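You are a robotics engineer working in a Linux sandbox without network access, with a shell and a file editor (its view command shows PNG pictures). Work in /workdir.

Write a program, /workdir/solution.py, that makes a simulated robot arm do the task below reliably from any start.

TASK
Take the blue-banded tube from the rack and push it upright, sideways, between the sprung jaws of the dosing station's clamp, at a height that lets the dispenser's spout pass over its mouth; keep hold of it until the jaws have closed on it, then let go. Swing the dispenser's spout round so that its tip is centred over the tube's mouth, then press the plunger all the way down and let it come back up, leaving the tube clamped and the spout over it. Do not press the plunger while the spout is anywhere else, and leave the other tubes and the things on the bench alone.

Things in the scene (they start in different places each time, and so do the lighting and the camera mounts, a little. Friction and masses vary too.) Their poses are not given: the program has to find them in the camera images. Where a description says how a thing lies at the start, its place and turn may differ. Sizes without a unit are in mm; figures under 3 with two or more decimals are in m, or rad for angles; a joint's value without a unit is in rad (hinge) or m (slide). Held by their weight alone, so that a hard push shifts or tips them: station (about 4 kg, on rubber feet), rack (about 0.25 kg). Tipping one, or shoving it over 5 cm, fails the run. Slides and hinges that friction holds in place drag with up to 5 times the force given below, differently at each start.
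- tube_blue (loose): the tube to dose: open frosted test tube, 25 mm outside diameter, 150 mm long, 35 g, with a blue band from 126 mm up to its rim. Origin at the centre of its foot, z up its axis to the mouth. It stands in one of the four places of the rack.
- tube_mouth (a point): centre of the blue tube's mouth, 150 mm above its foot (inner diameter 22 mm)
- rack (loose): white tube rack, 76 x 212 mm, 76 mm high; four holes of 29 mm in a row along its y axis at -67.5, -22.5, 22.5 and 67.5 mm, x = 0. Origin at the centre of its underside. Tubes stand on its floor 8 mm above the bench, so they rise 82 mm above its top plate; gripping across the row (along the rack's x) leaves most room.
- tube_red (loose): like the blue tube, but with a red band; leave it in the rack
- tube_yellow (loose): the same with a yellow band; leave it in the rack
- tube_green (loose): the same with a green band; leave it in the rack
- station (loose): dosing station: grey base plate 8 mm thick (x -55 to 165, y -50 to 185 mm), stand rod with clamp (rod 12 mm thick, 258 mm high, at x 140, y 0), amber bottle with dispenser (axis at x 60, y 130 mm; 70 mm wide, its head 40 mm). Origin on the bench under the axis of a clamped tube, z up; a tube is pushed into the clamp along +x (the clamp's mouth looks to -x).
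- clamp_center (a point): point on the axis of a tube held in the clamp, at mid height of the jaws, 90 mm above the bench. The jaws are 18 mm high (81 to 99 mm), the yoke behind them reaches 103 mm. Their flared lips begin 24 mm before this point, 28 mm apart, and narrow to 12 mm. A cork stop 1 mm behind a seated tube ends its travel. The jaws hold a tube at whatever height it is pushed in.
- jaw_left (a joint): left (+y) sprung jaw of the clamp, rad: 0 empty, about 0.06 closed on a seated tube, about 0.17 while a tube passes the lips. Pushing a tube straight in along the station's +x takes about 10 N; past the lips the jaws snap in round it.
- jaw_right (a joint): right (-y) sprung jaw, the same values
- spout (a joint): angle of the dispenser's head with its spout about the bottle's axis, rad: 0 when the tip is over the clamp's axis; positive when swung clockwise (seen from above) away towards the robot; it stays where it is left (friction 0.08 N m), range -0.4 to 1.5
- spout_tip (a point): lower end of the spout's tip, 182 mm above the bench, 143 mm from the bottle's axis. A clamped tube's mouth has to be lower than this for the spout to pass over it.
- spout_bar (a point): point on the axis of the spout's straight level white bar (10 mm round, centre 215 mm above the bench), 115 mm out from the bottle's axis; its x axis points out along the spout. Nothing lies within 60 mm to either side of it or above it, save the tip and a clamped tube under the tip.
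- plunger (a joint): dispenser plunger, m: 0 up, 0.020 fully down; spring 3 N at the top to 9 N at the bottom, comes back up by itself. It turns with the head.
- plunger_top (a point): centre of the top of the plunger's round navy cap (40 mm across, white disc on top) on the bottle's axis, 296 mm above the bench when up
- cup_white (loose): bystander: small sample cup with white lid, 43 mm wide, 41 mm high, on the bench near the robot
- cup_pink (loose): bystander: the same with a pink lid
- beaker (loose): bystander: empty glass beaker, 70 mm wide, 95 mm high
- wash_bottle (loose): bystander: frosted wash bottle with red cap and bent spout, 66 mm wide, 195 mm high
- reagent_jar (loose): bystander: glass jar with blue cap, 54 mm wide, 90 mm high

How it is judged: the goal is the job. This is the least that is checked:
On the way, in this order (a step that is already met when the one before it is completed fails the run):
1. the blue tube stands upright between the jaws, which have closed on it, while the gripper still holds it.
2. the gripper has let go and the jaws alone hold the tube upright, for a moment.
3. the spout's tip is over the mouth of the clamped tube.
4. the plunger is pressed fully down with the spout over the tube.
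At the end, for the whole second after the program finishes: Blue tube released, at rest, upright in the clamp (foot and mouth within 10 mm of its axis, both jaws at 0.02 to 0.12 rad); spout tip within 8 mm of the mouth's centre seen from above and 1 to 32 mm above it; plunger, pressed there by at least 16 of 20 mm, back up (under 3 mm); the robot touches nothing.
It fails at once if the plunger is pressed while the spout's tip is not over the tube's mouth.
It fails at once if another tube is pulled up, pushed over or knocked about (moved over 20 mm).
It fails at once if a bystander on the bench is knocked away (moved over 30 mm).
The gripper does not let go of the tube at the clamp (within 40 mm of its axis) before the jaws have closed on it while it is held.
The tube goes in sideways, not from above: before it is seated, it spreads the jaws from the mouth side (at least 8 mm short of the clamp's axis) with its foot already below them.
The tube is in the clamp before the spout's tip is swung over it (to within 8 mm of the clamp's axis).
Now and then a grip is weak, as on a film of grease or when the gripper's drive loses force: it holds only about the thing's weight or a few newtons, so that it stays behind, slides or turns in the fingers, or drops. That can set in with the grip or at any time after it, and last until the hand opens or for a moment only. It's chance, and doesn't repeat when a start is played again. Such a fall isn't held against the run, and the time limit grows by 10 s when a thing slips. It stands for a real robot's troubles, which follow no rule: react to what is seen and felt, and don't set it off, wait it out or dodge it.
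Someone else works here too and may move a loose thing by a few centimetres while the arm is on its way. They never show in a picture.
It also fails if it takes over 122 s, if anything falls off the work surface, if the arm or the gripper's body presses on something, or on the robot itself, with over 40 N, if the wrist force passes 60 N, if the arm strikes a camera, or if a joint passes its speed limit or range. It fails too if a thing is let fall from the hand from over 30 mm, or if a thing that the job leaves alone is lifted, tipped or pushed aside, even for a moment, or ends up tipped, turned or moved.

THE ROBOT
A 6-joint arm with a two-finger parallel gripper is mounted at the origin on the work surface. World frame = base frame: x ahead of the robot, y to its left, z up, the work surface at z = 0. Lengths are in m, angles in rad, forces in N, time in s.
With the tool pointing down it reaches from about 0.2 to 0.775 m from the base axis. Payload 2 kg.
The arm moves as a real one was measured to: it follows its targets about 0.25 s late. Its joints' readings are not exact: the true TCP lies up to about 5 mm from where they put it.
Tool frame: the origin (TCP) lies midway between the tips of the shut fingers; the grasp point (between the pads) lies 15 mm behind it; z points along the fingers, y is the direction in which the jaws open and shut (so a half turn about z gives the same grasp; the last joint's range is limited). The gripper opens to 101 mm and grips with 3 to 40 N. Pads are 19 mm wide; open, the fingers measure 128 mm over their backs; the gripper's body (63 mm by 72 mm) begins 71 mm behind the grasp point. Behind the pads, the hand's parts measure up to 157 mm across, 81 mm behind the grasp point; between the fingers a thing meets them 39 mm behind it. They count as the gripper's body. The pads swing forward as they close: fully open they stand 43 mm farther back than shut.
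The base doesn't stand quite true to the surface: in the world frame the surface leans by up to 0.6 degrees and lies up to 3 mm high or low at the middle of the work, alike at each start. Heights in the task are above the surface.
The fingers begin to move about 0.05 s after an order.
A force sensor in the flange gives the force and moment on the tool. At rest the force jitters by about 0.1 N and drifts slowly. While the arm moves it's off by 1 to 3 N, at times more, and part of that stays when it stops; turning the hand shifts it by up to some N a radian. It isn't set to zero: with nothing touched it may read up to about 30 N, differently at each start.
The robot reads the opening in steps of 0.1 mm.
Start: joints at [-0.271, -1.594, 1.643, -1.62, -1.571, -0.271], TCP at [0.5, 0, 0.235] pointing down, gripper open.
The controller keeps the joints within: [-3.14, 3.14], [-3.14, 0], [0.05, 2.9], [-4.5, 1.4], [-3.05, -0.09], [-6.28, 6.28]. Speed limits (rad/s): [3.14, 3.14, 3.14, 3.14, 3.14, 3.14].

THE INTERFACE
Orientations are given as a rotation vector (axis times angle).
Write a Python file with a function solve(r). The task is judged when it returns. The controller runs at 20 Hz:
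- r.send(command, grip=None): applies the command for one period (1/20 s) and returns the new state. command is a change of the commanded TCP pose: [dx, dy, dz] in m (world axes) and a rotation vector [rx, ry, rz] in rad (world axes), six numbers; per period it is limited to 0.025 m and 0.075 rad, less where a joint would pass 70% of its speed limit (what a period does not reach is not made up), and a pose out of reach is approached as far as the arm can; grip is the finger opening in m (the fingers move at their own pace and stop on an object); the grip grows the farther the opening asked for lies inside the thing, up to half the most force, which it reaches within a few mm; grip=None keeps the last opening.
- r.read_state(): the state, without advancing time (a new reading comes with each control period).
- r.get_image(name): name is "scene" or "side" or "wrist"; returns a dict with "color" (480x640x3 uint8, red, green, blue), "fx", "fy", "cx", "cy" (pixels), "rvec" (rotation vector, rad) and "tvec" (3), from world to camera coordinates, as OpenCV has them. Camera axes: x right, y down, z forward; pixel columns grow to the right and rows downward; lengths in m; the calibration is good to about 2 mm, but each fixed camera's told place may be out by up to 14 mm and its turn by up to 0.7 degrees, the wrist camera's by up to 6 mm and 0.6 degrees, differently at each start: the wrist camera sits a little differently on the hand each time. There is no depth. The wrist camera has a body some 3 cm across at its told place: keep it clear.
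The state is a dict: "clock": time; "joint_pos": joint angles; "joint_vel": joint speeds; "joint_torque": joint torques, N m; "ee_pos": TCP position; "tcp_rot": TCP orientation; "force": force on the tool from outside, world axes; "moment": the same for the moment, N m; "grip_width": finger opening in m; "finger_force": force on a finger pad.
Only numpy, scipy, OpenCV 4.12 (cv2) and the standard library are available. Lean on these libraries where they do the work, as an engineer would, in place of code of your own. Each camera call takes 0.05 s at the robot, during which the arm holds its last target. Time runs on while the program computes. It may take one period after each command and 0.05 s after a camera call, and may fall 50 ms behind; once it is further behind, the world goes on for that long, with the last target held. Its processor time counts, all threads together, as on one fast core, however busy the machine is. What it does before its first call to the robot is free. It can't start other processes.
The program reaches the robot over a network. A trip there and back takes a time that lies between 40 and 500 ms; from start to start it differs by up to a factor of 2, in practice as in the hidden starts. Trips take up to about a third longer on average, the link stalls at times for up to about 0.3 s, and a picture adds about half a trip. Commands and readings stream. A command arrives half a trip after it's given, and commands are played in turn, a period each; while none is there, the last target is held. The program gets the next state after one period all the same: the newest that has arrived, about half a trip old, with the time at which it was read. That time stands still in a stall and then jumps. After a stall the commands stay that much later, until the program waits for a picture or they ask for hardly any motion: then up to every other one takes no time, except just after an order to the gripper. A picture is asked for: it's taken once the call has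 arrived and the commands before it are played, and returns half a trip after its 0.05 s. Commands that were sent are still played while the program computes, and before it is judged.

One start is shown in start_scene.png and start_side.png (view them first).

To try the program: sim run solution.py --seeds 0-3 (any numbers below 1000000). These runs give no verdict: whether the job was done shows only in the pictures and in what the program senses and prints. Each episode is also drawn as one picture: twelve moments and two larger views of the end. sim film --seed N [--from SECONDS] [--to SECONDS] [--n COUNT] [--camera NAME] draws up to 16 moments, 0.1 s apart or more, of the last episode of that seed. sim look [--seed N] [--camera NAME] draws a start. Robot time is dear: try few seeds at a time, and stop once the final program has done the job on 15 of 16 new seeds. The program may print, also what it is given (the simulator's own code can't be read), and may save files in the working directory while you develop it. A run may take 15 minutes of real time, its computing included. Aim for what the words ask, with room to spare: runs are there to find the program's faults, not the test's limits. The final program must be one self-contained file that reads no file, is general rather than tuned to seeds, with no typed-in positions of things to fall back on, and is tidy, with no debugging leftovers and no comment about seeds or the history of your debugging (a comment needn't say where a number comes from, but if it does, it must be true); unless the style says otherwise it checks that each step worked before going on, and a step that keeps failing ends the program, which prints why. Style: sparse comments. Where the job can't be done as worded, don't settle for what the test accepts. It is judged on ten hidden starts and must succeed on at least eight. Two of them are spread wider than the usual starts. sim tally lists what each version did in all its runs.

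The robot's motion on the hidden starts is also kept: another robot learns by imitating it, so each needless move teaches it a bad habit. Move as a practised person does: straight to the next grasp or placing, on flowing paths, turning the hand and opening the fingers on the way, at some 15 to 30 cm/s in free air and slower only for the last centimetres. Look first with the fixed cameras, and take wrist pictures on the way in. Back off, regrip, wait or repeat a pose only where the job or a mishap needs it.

View /workdir/start_scene.png

View /workdir/start_side.png

```bash
cd /workdir; ls -la; sim --help; sim run --help; sim look --help; sim film --help; nproc; python3 -V
```

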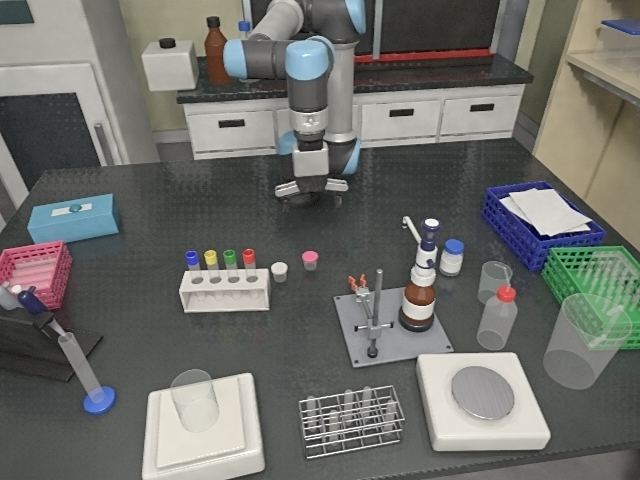

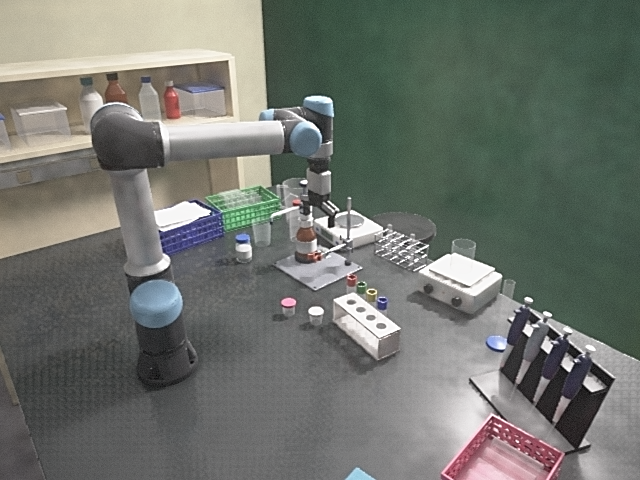

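```text
total 908
drwxr-xr-x  3 agent agent   4096 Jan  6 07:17 .
drwxr-xr-x 23 root  root    4096 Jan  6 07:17 ..
drwxr-xr-x  2 agent agent   4096 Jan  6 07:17 pics
-rw-r--r--  1 agent agent 437100 Jan  1  1970 start_scene.png
-rw-r--r--  1 agent agent 476644 Jan  1  1970 start_side.png
usage: sim [-h] {run,look,film,tally} ...

positional arguments:
  {run,look,film,tally}

options:
  -h, --help            show this help message and exit
usage: sim run [-h] [--seeds SEEDS] [--film] program

positional arguments:
  program

options:
  -h, --help     show this help message and exit
  --seeds SEEDS
  --film
usage: sim look [-h] [--seed SEED] [--camera CAMERA]

options:
  -h, --help       show this help message and exit
  --seed SEED
  --camera CAMERA
usage: sim film [-h] [--seed SEED] [--from START] [--to STOP] [--n N]
                [--camera CAMERA]

options:
  -h, --help       show this help message and exit
  --seed SEED
  --from START
  --to STOP
  --n N
  --camera CAMERA
4
Python 3.13.15
```

```bash
cd /workdir; ls pics; for s in 0 1 2; do sim look --seed $s; done; sim look --seed 0 --camera wrist; ls pics; sim tally; python3 -c "import cv2,scipy,numpy;print(cv2.__version__,scipy.__version__,numpy.__version__)"; pip list 2>/dev/null
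```

```text
picture: /workdir/pics/look_1.png
picture: /workdir/pics/look_2.png
picture: /workdir/pics/look_3.png
picture: /workdir/pics/look_4.png
look_1.png
look_2.png
look_3.png
look_4.png
no runs yet
4.12.0 1.16.1 2.3.5
```

View /workdir/pics/look_1.png

View /workdir/pics/look_2.png

View /workdir/pics/look_3.png

View /workdir/pics/look_4.png

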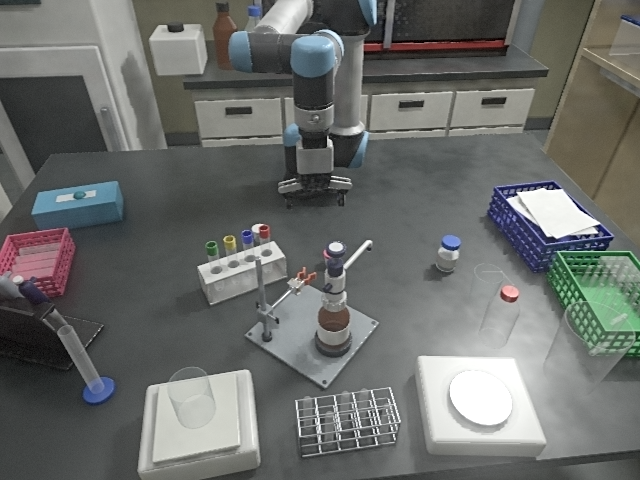

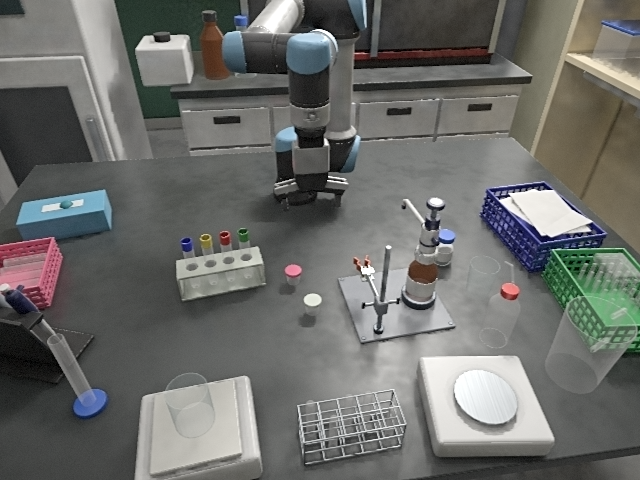

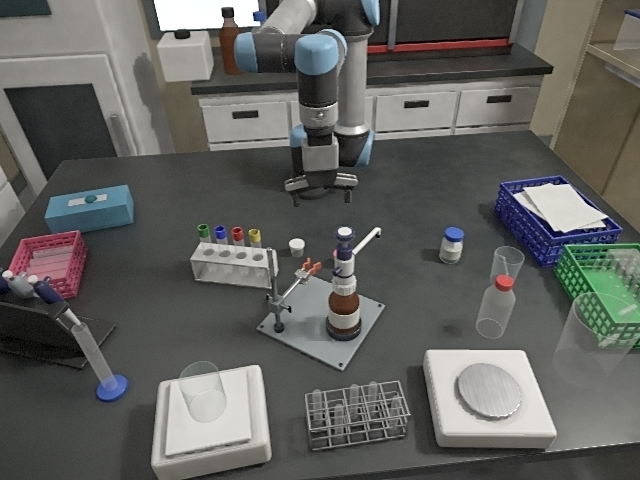

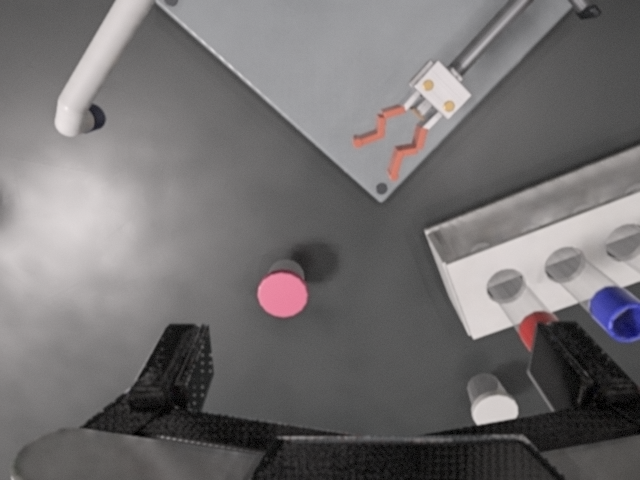

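```bash
cd /workdir; mkdir -p cap; cat > cap.py <<'E'
import numpy as np, pickle, time, os
def solve(r):
    s=r.read_state()
    d={'s':s}
    for n in ('scene','side','wrist'):
        d[n]=r.get_image(n); print(n,r.read_state()['clock'],{k:np.round(v,4) for k,v in d[n].items() if k!='color'})
    print(s)
    k=len(os.listdir('/workdir/cap'))
    pickle.dump(d,open('/workdir/cap/%d_%d.pkl'%(k,os.getpid()),'wb'))
E
time sim run cap.py --seeds 0-0; ls cap
```

```text
seed 0: ran (2.97 s)
  peaks (forces smoothed over 0.04 s; joint_speed as a share of its limit): {'wrist_N': 0.02, 'joint_speed': 0.0}
  printed:
    scene 0.4083 {'fx': np.float64(448.6213), 'fy': np.float64(448.6213), 'cx': np.float64(321.8613), 'cy': np.float64(238.5836), 'rvec': array([ 1.7615,  1.5844, -0.7563]), 'tvec': array([-0.0685, -0.1554,  1.5551])}
    side 0.95 {'fx': np.float64(501.5585), 'fy': np.float64(501.5585), 'cx': np.float64(317.1463), 'cy': np.float64(241.3779), 'rvec': array([ 1.952 , -0.6596,  0.4132]), 'tvec': array([-0.3963,  0.2953,  1.3075])}
    wrist 1.4917 {'fx': np.float64(477.2673), 'fy': np.float64(477.2673), 'cx': np.float64(325.4708), 'cy': np.float64(244.0948), 'rvec': array([-2.0152,  2.0138,  0.3883]), 'tvec': array([0.012 , 0.3917, 0.5963])}
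    {'clock': 0.0, 'joint_pos': array([-0.27132 , -1.593912,  1.643436, -1.620288, -1.5708  , -0.271356]), 'joint_vel': array([ 4.40287219e-04, -2.63485222e-04, -9.24591512e-04, -4.51128395e-04,
           -4.73086056e-04,  9.65389395e-05]), 'joint_torque': array([ 2.27001097e-01, -2.13613987e+01, -2.24833898e+01, -2.45112508e+00,
           -1.05689004e-03,  2.40286240e-02]), 'ee_pos': array([4.99976415e-01, 3.53438116e-06, 2.34980753e-01]), 'tcp_rot': array([-3.14158753e+00, -5.65486688e-05,  5.04673327e-05]), 'force': array([  6.44069107,  11.95988228, -20.00606579]), 'moment': array([ 0.22356917, -0.17289213, -0.02985263]), 'finger_force': 0.0, 'grip_width': 0.100793}
1 run
0_1072.pkl

real	0m4.141s
user	0m0.025s
sys	0m0.000s
```

```bash
cd /workdir; sed -i 's/; print(n,.*//; /print(s)/d' cap.py; sim run cap.py --seeds 1-11 | grep -v peaks; ls cap; cat > m.py <<'E'
import pickle,glob,cv2,numpy as np
from scipy.spatial.transform import Rotation as R
np.set_printoptions(precision=4,suppress=True)
fs=sorted(glob.glob('cap/*.pkl'),key=lambda f:int(f[4:].split('_')[0]))
D=[pickle.load(open(f,'rb')) for f in fs]
if __name__=='__main__':
  for n,box in (('scene',(150,170,530,400)),('side',(220,160,460,380)),('wrist',(0,0,640,480))):
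    ims=[]
    for d in D:
        c=d[n];Rm=R.from_rotvec(c['rvec']).as_matrix();C=-Rm.T@c['tvec']
        print(n,C,Rm[2],c['fx'],c['cx'],c['cy'])
        im=c['color'][box[1]:box[3],box[0]:box[2],::-1]
        ims.append(cv2.resize(im,None,fx=600/im.shape[1],fy=600/im.shape[1],interpolation=cv2.INTER_CUBIC))
    cv2.imwrite(f'm_{n}.png',np.vstack([np.hstack(ims[i:i+3]) for i in range(0,12,3)]))
E
python3 m.py
```

```text
seed 1: ran (2.78 s)
seed 2: ran (2.51 s)
seed 3: ran (2.4 s)
seed 4: ran (2.53 s)
seed 5: ran (3.14 s)
seed 6: ran (2.46 s)
seed 7: ran (2.78 s)
seed 8: ran (2.72 s)
seed 9: ran (2.61 s)
seed 10: ran (3.19 s)
seed 11: ran (2.93 s)
11 run
0_1072.pkl
10_2299.pkl
11_2296.pkl
1_1232.pkl
2_1228.pkl
3_1230.pkl
4_1233.pkl
5_1764.pkl
6_1761.pkl
7_1770.pkl
8_1767.pkl
9_2293.pkl
scene [ 1.3081 -0.0723  0.8549] [-0.7741  0.0838 -0.6275] 448.621331683575 321.86133716916095 238.58358575878486
scene [ 1.3248 -0.0599  0.8326] [-0.7785  0.063  -0.6244] 448.621331683575 321.86133716916095 238.58358575878486
scene [ 1.3142 -0.0918  0.809 ] [-0.7843  0.1096 -0.6107] 448.621331683575 321.86133716916095 238.58358575878486
scene [ 1.3266 -0.0735  0.8345] [-0.7753  0.0705 -0.6277] 448.621331683575 321.86133716916095 238.58358575878486
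scene [ 1.3234 -0.0508  0.8408] [-0.794   0.0752 -0.6033] 448.621331683575 321.86133716916095 238.58358575878486
scene [ 1.3116 -0.0714  0.8463] [-0.773   0.0887 -0.6281] 448.621331683575 321.86133716916095 238.58358575878486
scene [ 1.3182 -0.0796  0.8375] [-0.7804  0.079  -0.6203] 448.621331683575 321.86133716916095 238.58358575878486
scene [ 1.3459 -0.0687  0.81  ] [-0.8049  0.0644 -0.5898] 448.621331683575 321.86133716916095 238.58358575878486
scene [ 1.3001 -0.0833  0.8109] [-0.7854  0.0885 -0.6127] 448.621331683575 321.86133716916095 238.58358575878486
scene [ 1.3107 -0.0612  0.8237] [-0.7872  0.0853 -0.6108] 448.621331683575 321.86133716916095 238.58358575878486
scene [ 1.3013 -0.0539  0.8337] [-0.7822  0.0568 -0.6204] 448.621331683575 321.86133716916095 238.58358575878486
scene [ 1.3111 -0.0603  0.8368] [-0.7634  0.0877 -0.64  ] 448.621331683575 321.86133716916095 238.58358575878486
side [-0.3196 -1.0615  0.8514] [ 0.5458  0.7081 -0.4479] 501.55853566014616 317.1462740635579 241.3778587271608
side [-0.3212 -1.0389  0.8898] [ 0.557   0.691  -0.4606] 501.55853566014616 317.1462740635579 241.3778587271608
side [-0.3198 -1.0479  0.8667] [ 0.5464  0.7006 -0.4588] 501.55853566014616 317.1462740635579 241.3778587271608
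side [-0.3402 -1.03    0.8557] [ 0.5641  0.693  -0.449 ] 501.55853566014616 317.1462740635579 241.3778587271608
side [-0.3044 -1.0777  0.8817] [ 0.5201  0.7188 -0.4613] 501.55853566014616 317.1462740635579 241.3778587271608
side [-0.3227 -1.0533  0.8709] [ 0.55    0.7102 -0.4395] 501.55853566014616 317.1462740635579 241.3778587271608
side [-0.3411 -1.0519  0.8767] [ 0.5534  0.708  -0.4388] 501.55853566014616 317.1462740635579 241.3778587271608
side [-0.3071 -1.0639  0.8956] [ 0.5376  0.7045 -0.4634] 501.55853566014616 317.1462740635579 241.3778587271608
side [-0.3399 -1.0611  0.8768] [ 0.5329  0.7115 -0.4581] 501.55853566014616 317.1462740635579 241.3778587271608
side [-0.3079 -1.0423  0.8712] [ 0.5377  0.7095 -0.4555] 501.55853566014616 317.1462740635579 241.3778587271608
side [-0.3098 -1.0639  0.9027] [ 0.5175  0.7186 -0.4645] 501.55853566014616 317.1462740635579 241.3778587271608
side [-0.303  -1.0354  0.8955] [ 0.5392  0.7045 -0.4615] 501.55853566014616 317.1462740635579 241.3778587271608
wrist [0.5846 0.0116 0.409 ] [-0.3703  0.0014 -0.9289] 477.2672715622224 325.4708484955427 244.09477784476212
wrist [0.5846 0.0116 0.4089] [-0.3703  0.0014 -0.9289] 477.2672715622224 325.4708484955427 244.09477784476212
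wrist [0.5846 0.0116 0.4089] [-0.3703  0.0014 -0.9289] 477.2672715622224 325.4708484955427 244.09477784476212
wrist [0.5846 0.0116 0.409 ] [-0.3703  0.0014 -0.9289] 477.2672715622224 325.4708484955427 244.09477784476212
wrist [0.5846 0.0116 0.409 ] [-0.3703  0.0014 -0.9289] 477.2672715622224 325.4708484955427 244.09477784476212
wrist [0.5846 0.0116 0.409 ] [-0.3703  0.0014 -0.9289] 477.2672715622224 325.4708484955427 244.09477784476212
wrist [0.5846 0.0116 0.4089] [-0.3703  0.0014 -0.9289] 477.2672715622224 325.4708484955427 244.09477784476212
wrist [0.5846 0.0116 0.4089] [-0.3703  0.0014 -0.9289] 477.2672715622224 325.4708484955427 244.09477784476212
wrist [0.5846 0.0116 0.409 ] [-0.3703  0.0014 -0.9289] 477.2672715622224 325.4708484955427 244.09477784476212
wrist [0.5846 0.0116 0.4089] [-0.3703  0.0014 -0.9289] 477.2672715622224 325.4708484955427 244.09477784476212
wrist [0.5846 0.0116 0.4089] [-0.3703  0.0014 -0.9289] 477.2672715622224 325.4708484955427 244.09477784476212
wrist [0.5846 0.0116 0.4089] [-0.3703  0.0014 -0.9289] 477.2672715622224 325.4708484955427 244.09477784476212
```

View /workdir/m_scene.png

View /workdir/m_side.png

View /workdir/m_wrist.png

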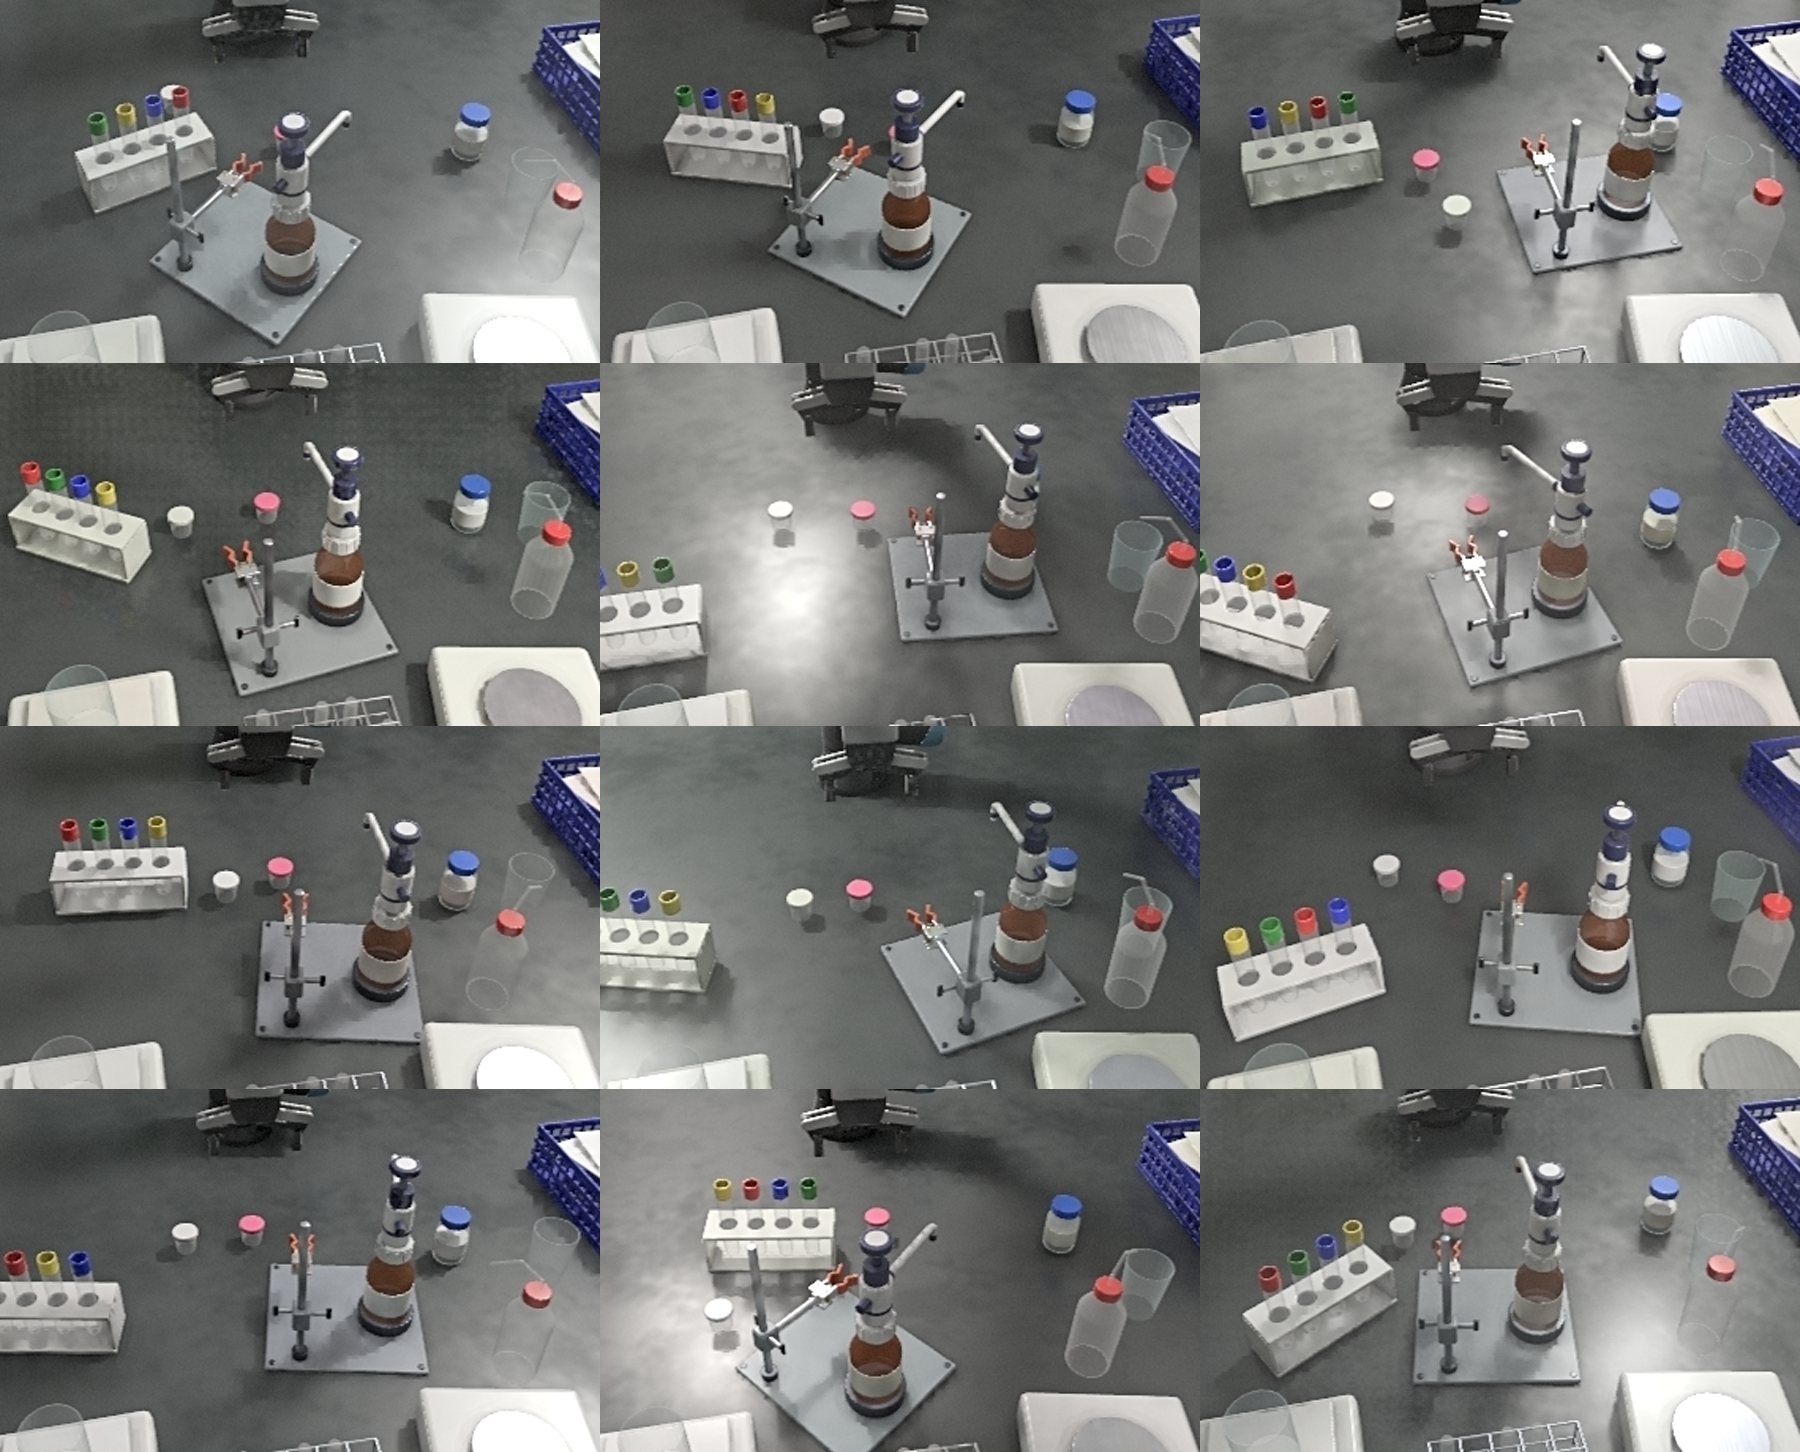

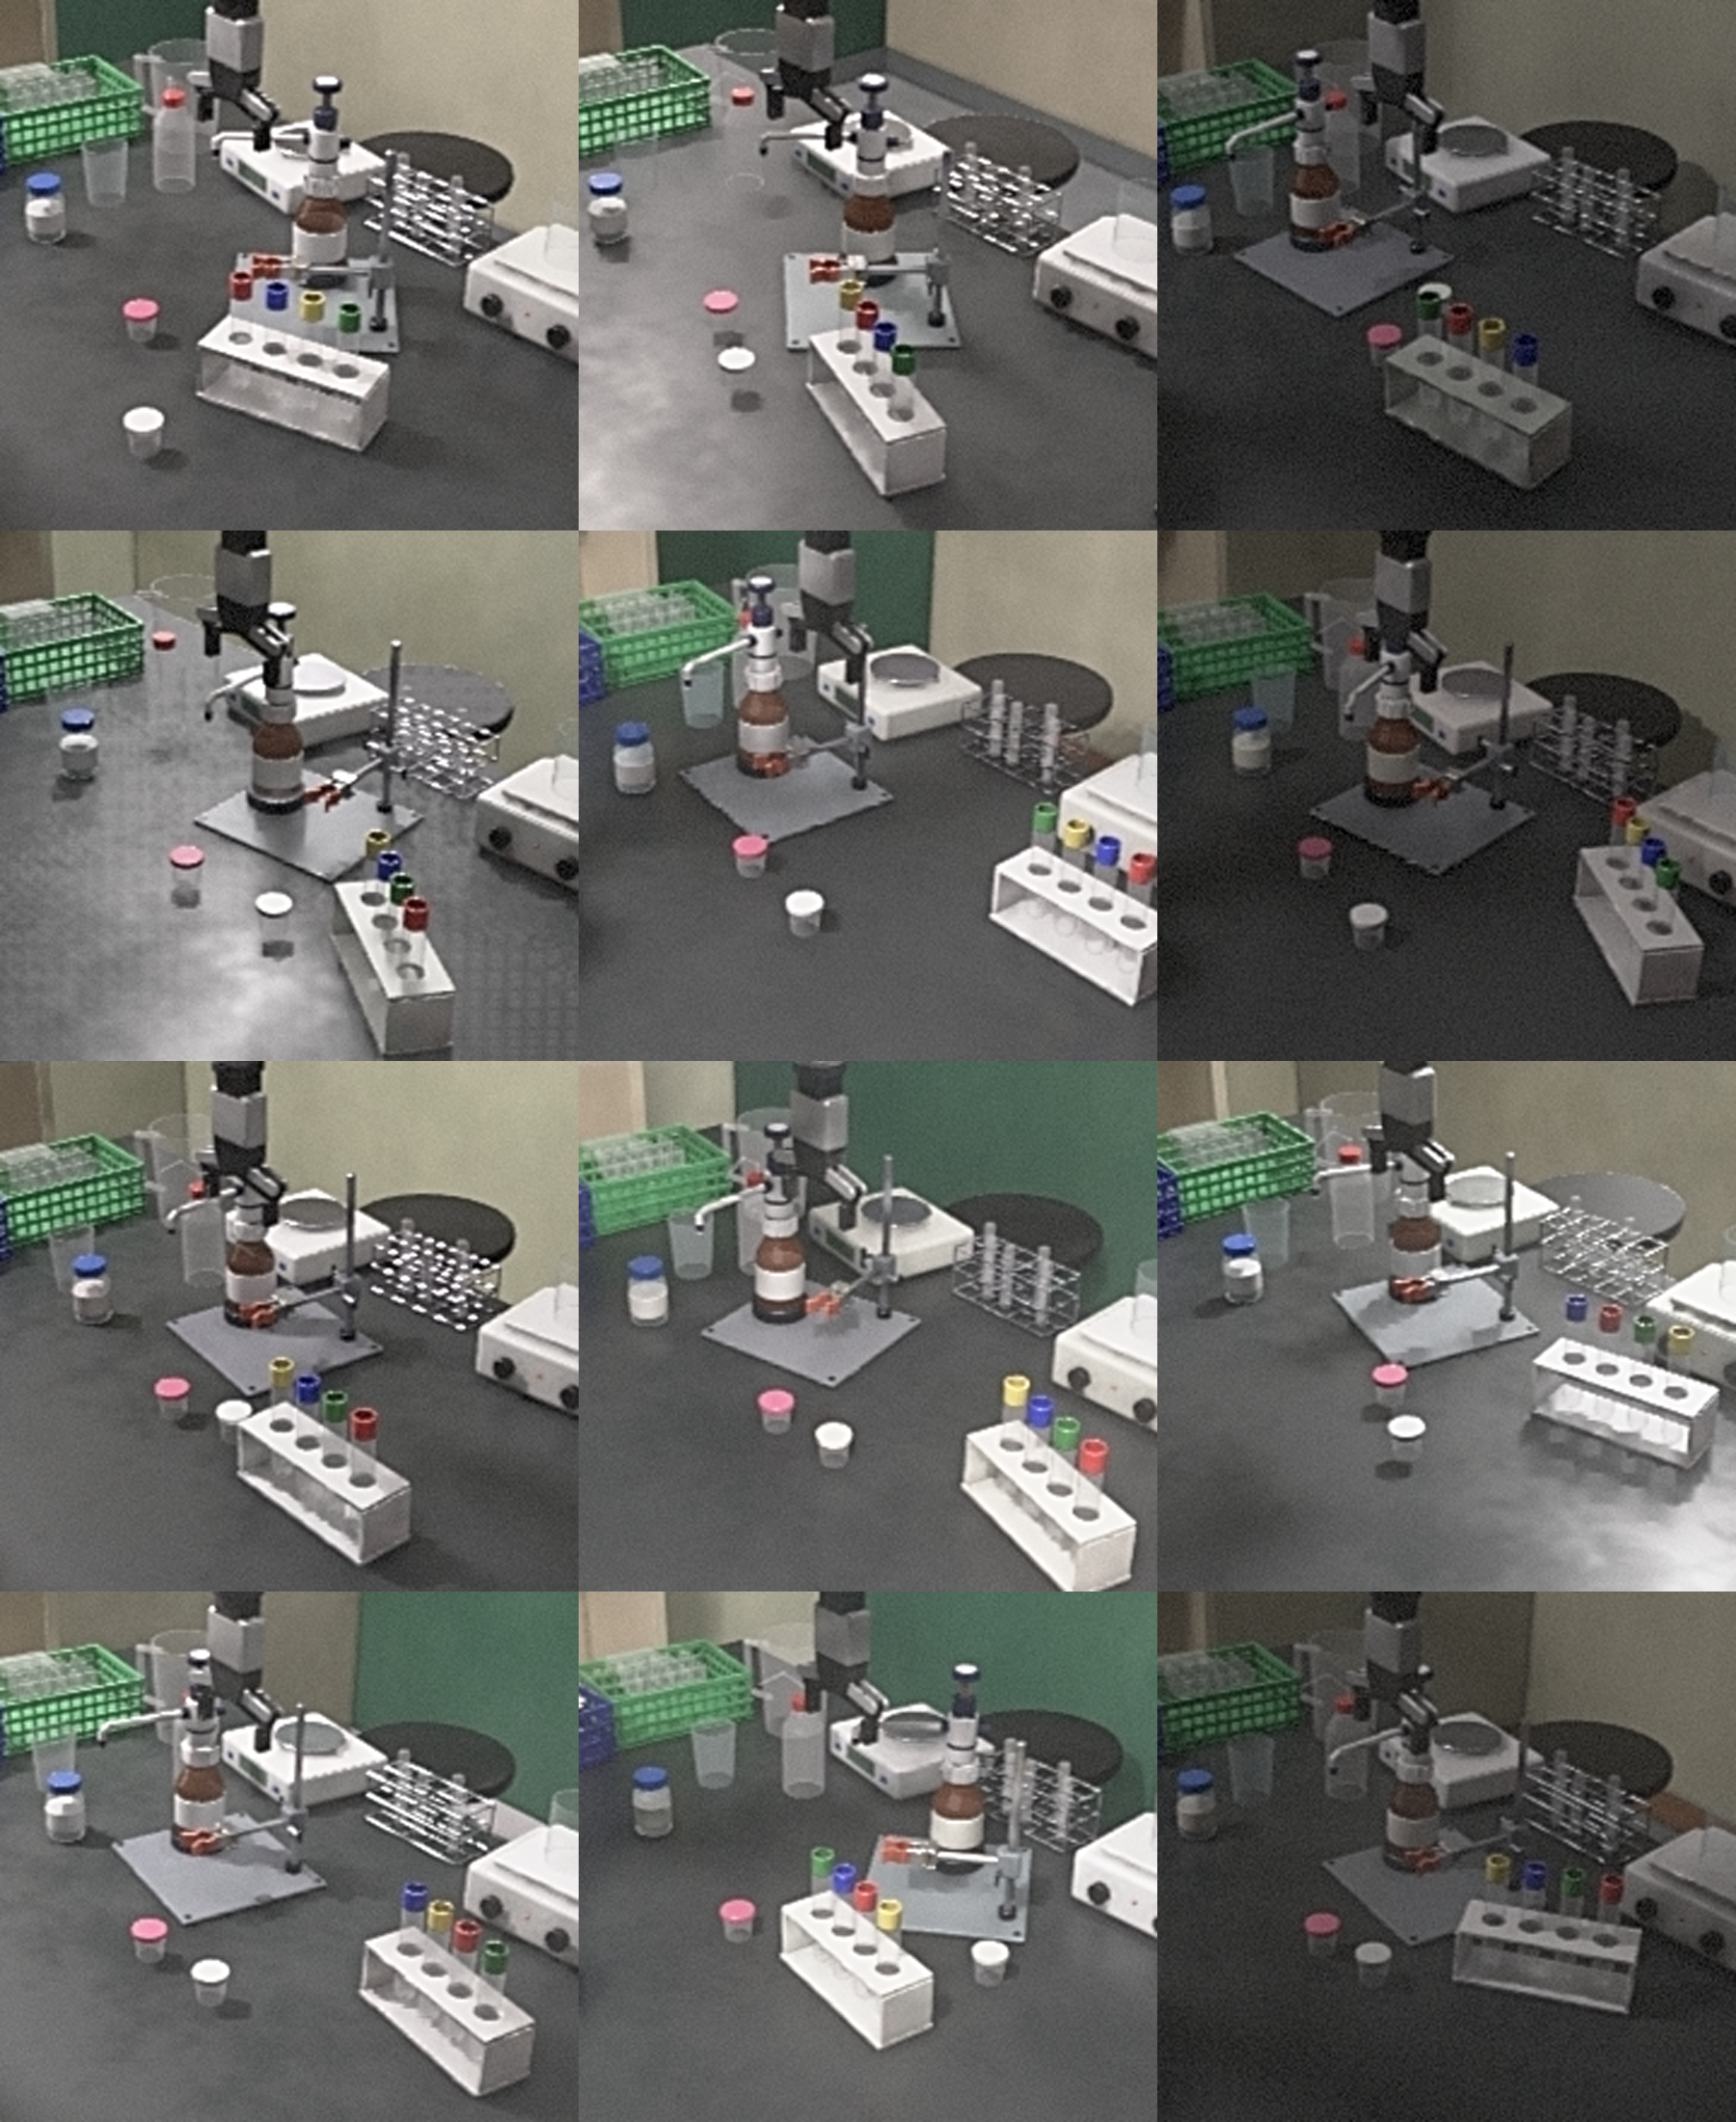

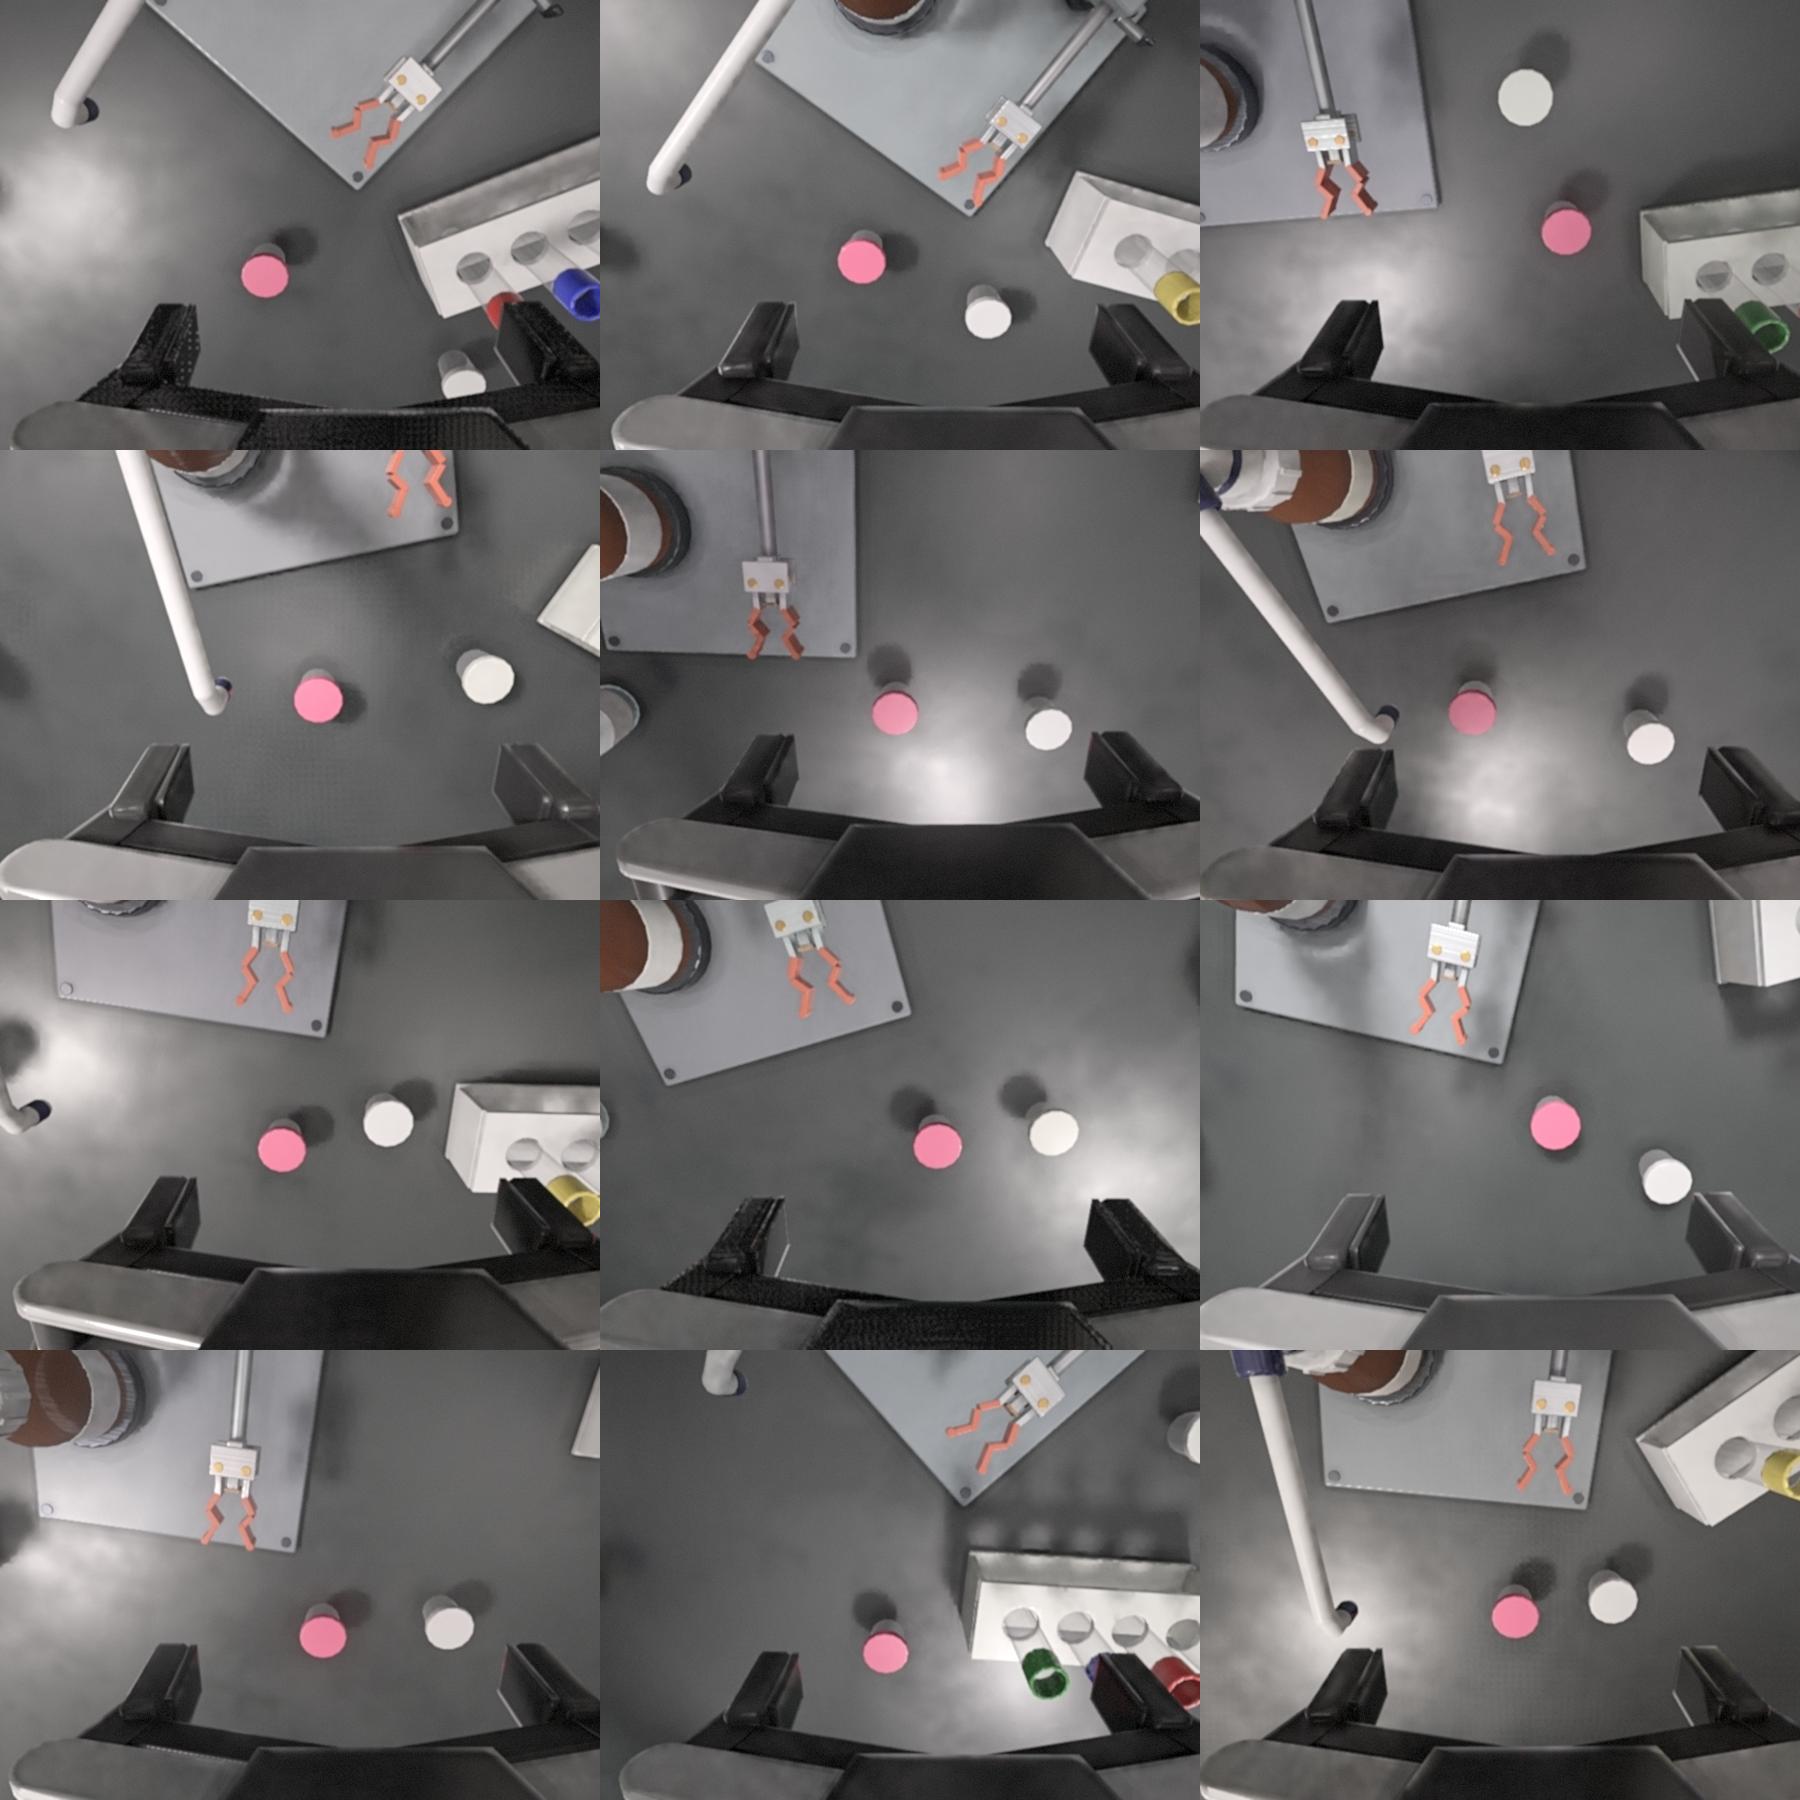

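```bash
cd /workdir; cat > t1.py <<'E'
from m import *
def masks(im):
    f=cv2.GaussianBlur(im.astype(np.float32),(0,0),0.7)
    h,s,v=cv2.split(cv2.cvtColor(f,cv2.COLOR_RGB2HSV))
    c=s*v
    return h,s,v,c
for n,box in (('scene',(100,170,530,400)),('side',(220,160,480,380))):
  ims=[]
  for d in D:
    h,s,v,c=masks(d[n]['color'])
    ok=(s>0.35)&(c>14)
    o=np.zeros((480,640,3),np.uint8)
    for (a,b),col in (((222,255),(255,0,0)),((200,222),(255,255,0)),((38,65),(0,255,255)),((95,150),(0,255,0)),((350,361),(0,0,255)),((0,6),(0,0,255)),((6,14),(0,128,255)),((14,30),(255,255,255)),((320,350),(255,0,255))):
        o[ok&(h>=a)&(h<b)]=col
    im=o[box[1]:box[3],box[0]:box[2]]
    ims.append(cv2.resize(im,None,fx=600/im.shape[1],fy=600/im.shape[1],interpolation=cv2.INTER_NEAREST))
  cv2.imwrite(f'k_{n}.png',np.vstack([np.hstack(ims[i:i+3]) for i in range(0,12,3)]))
a=D[1]['scene']['color'][200:400,230:430,::-1];b=D[1]['side']['color'][170:330,250:410,::-1]
cv2.imwrite('z.png',np.hstack([cv2.resize(x,(900,900),interpolation=cv2.INTER_CUBIC) for x in (a,b)]))
E
python3 t1.py
```

View /workdir/k_scene.png

View /workdir/z.png

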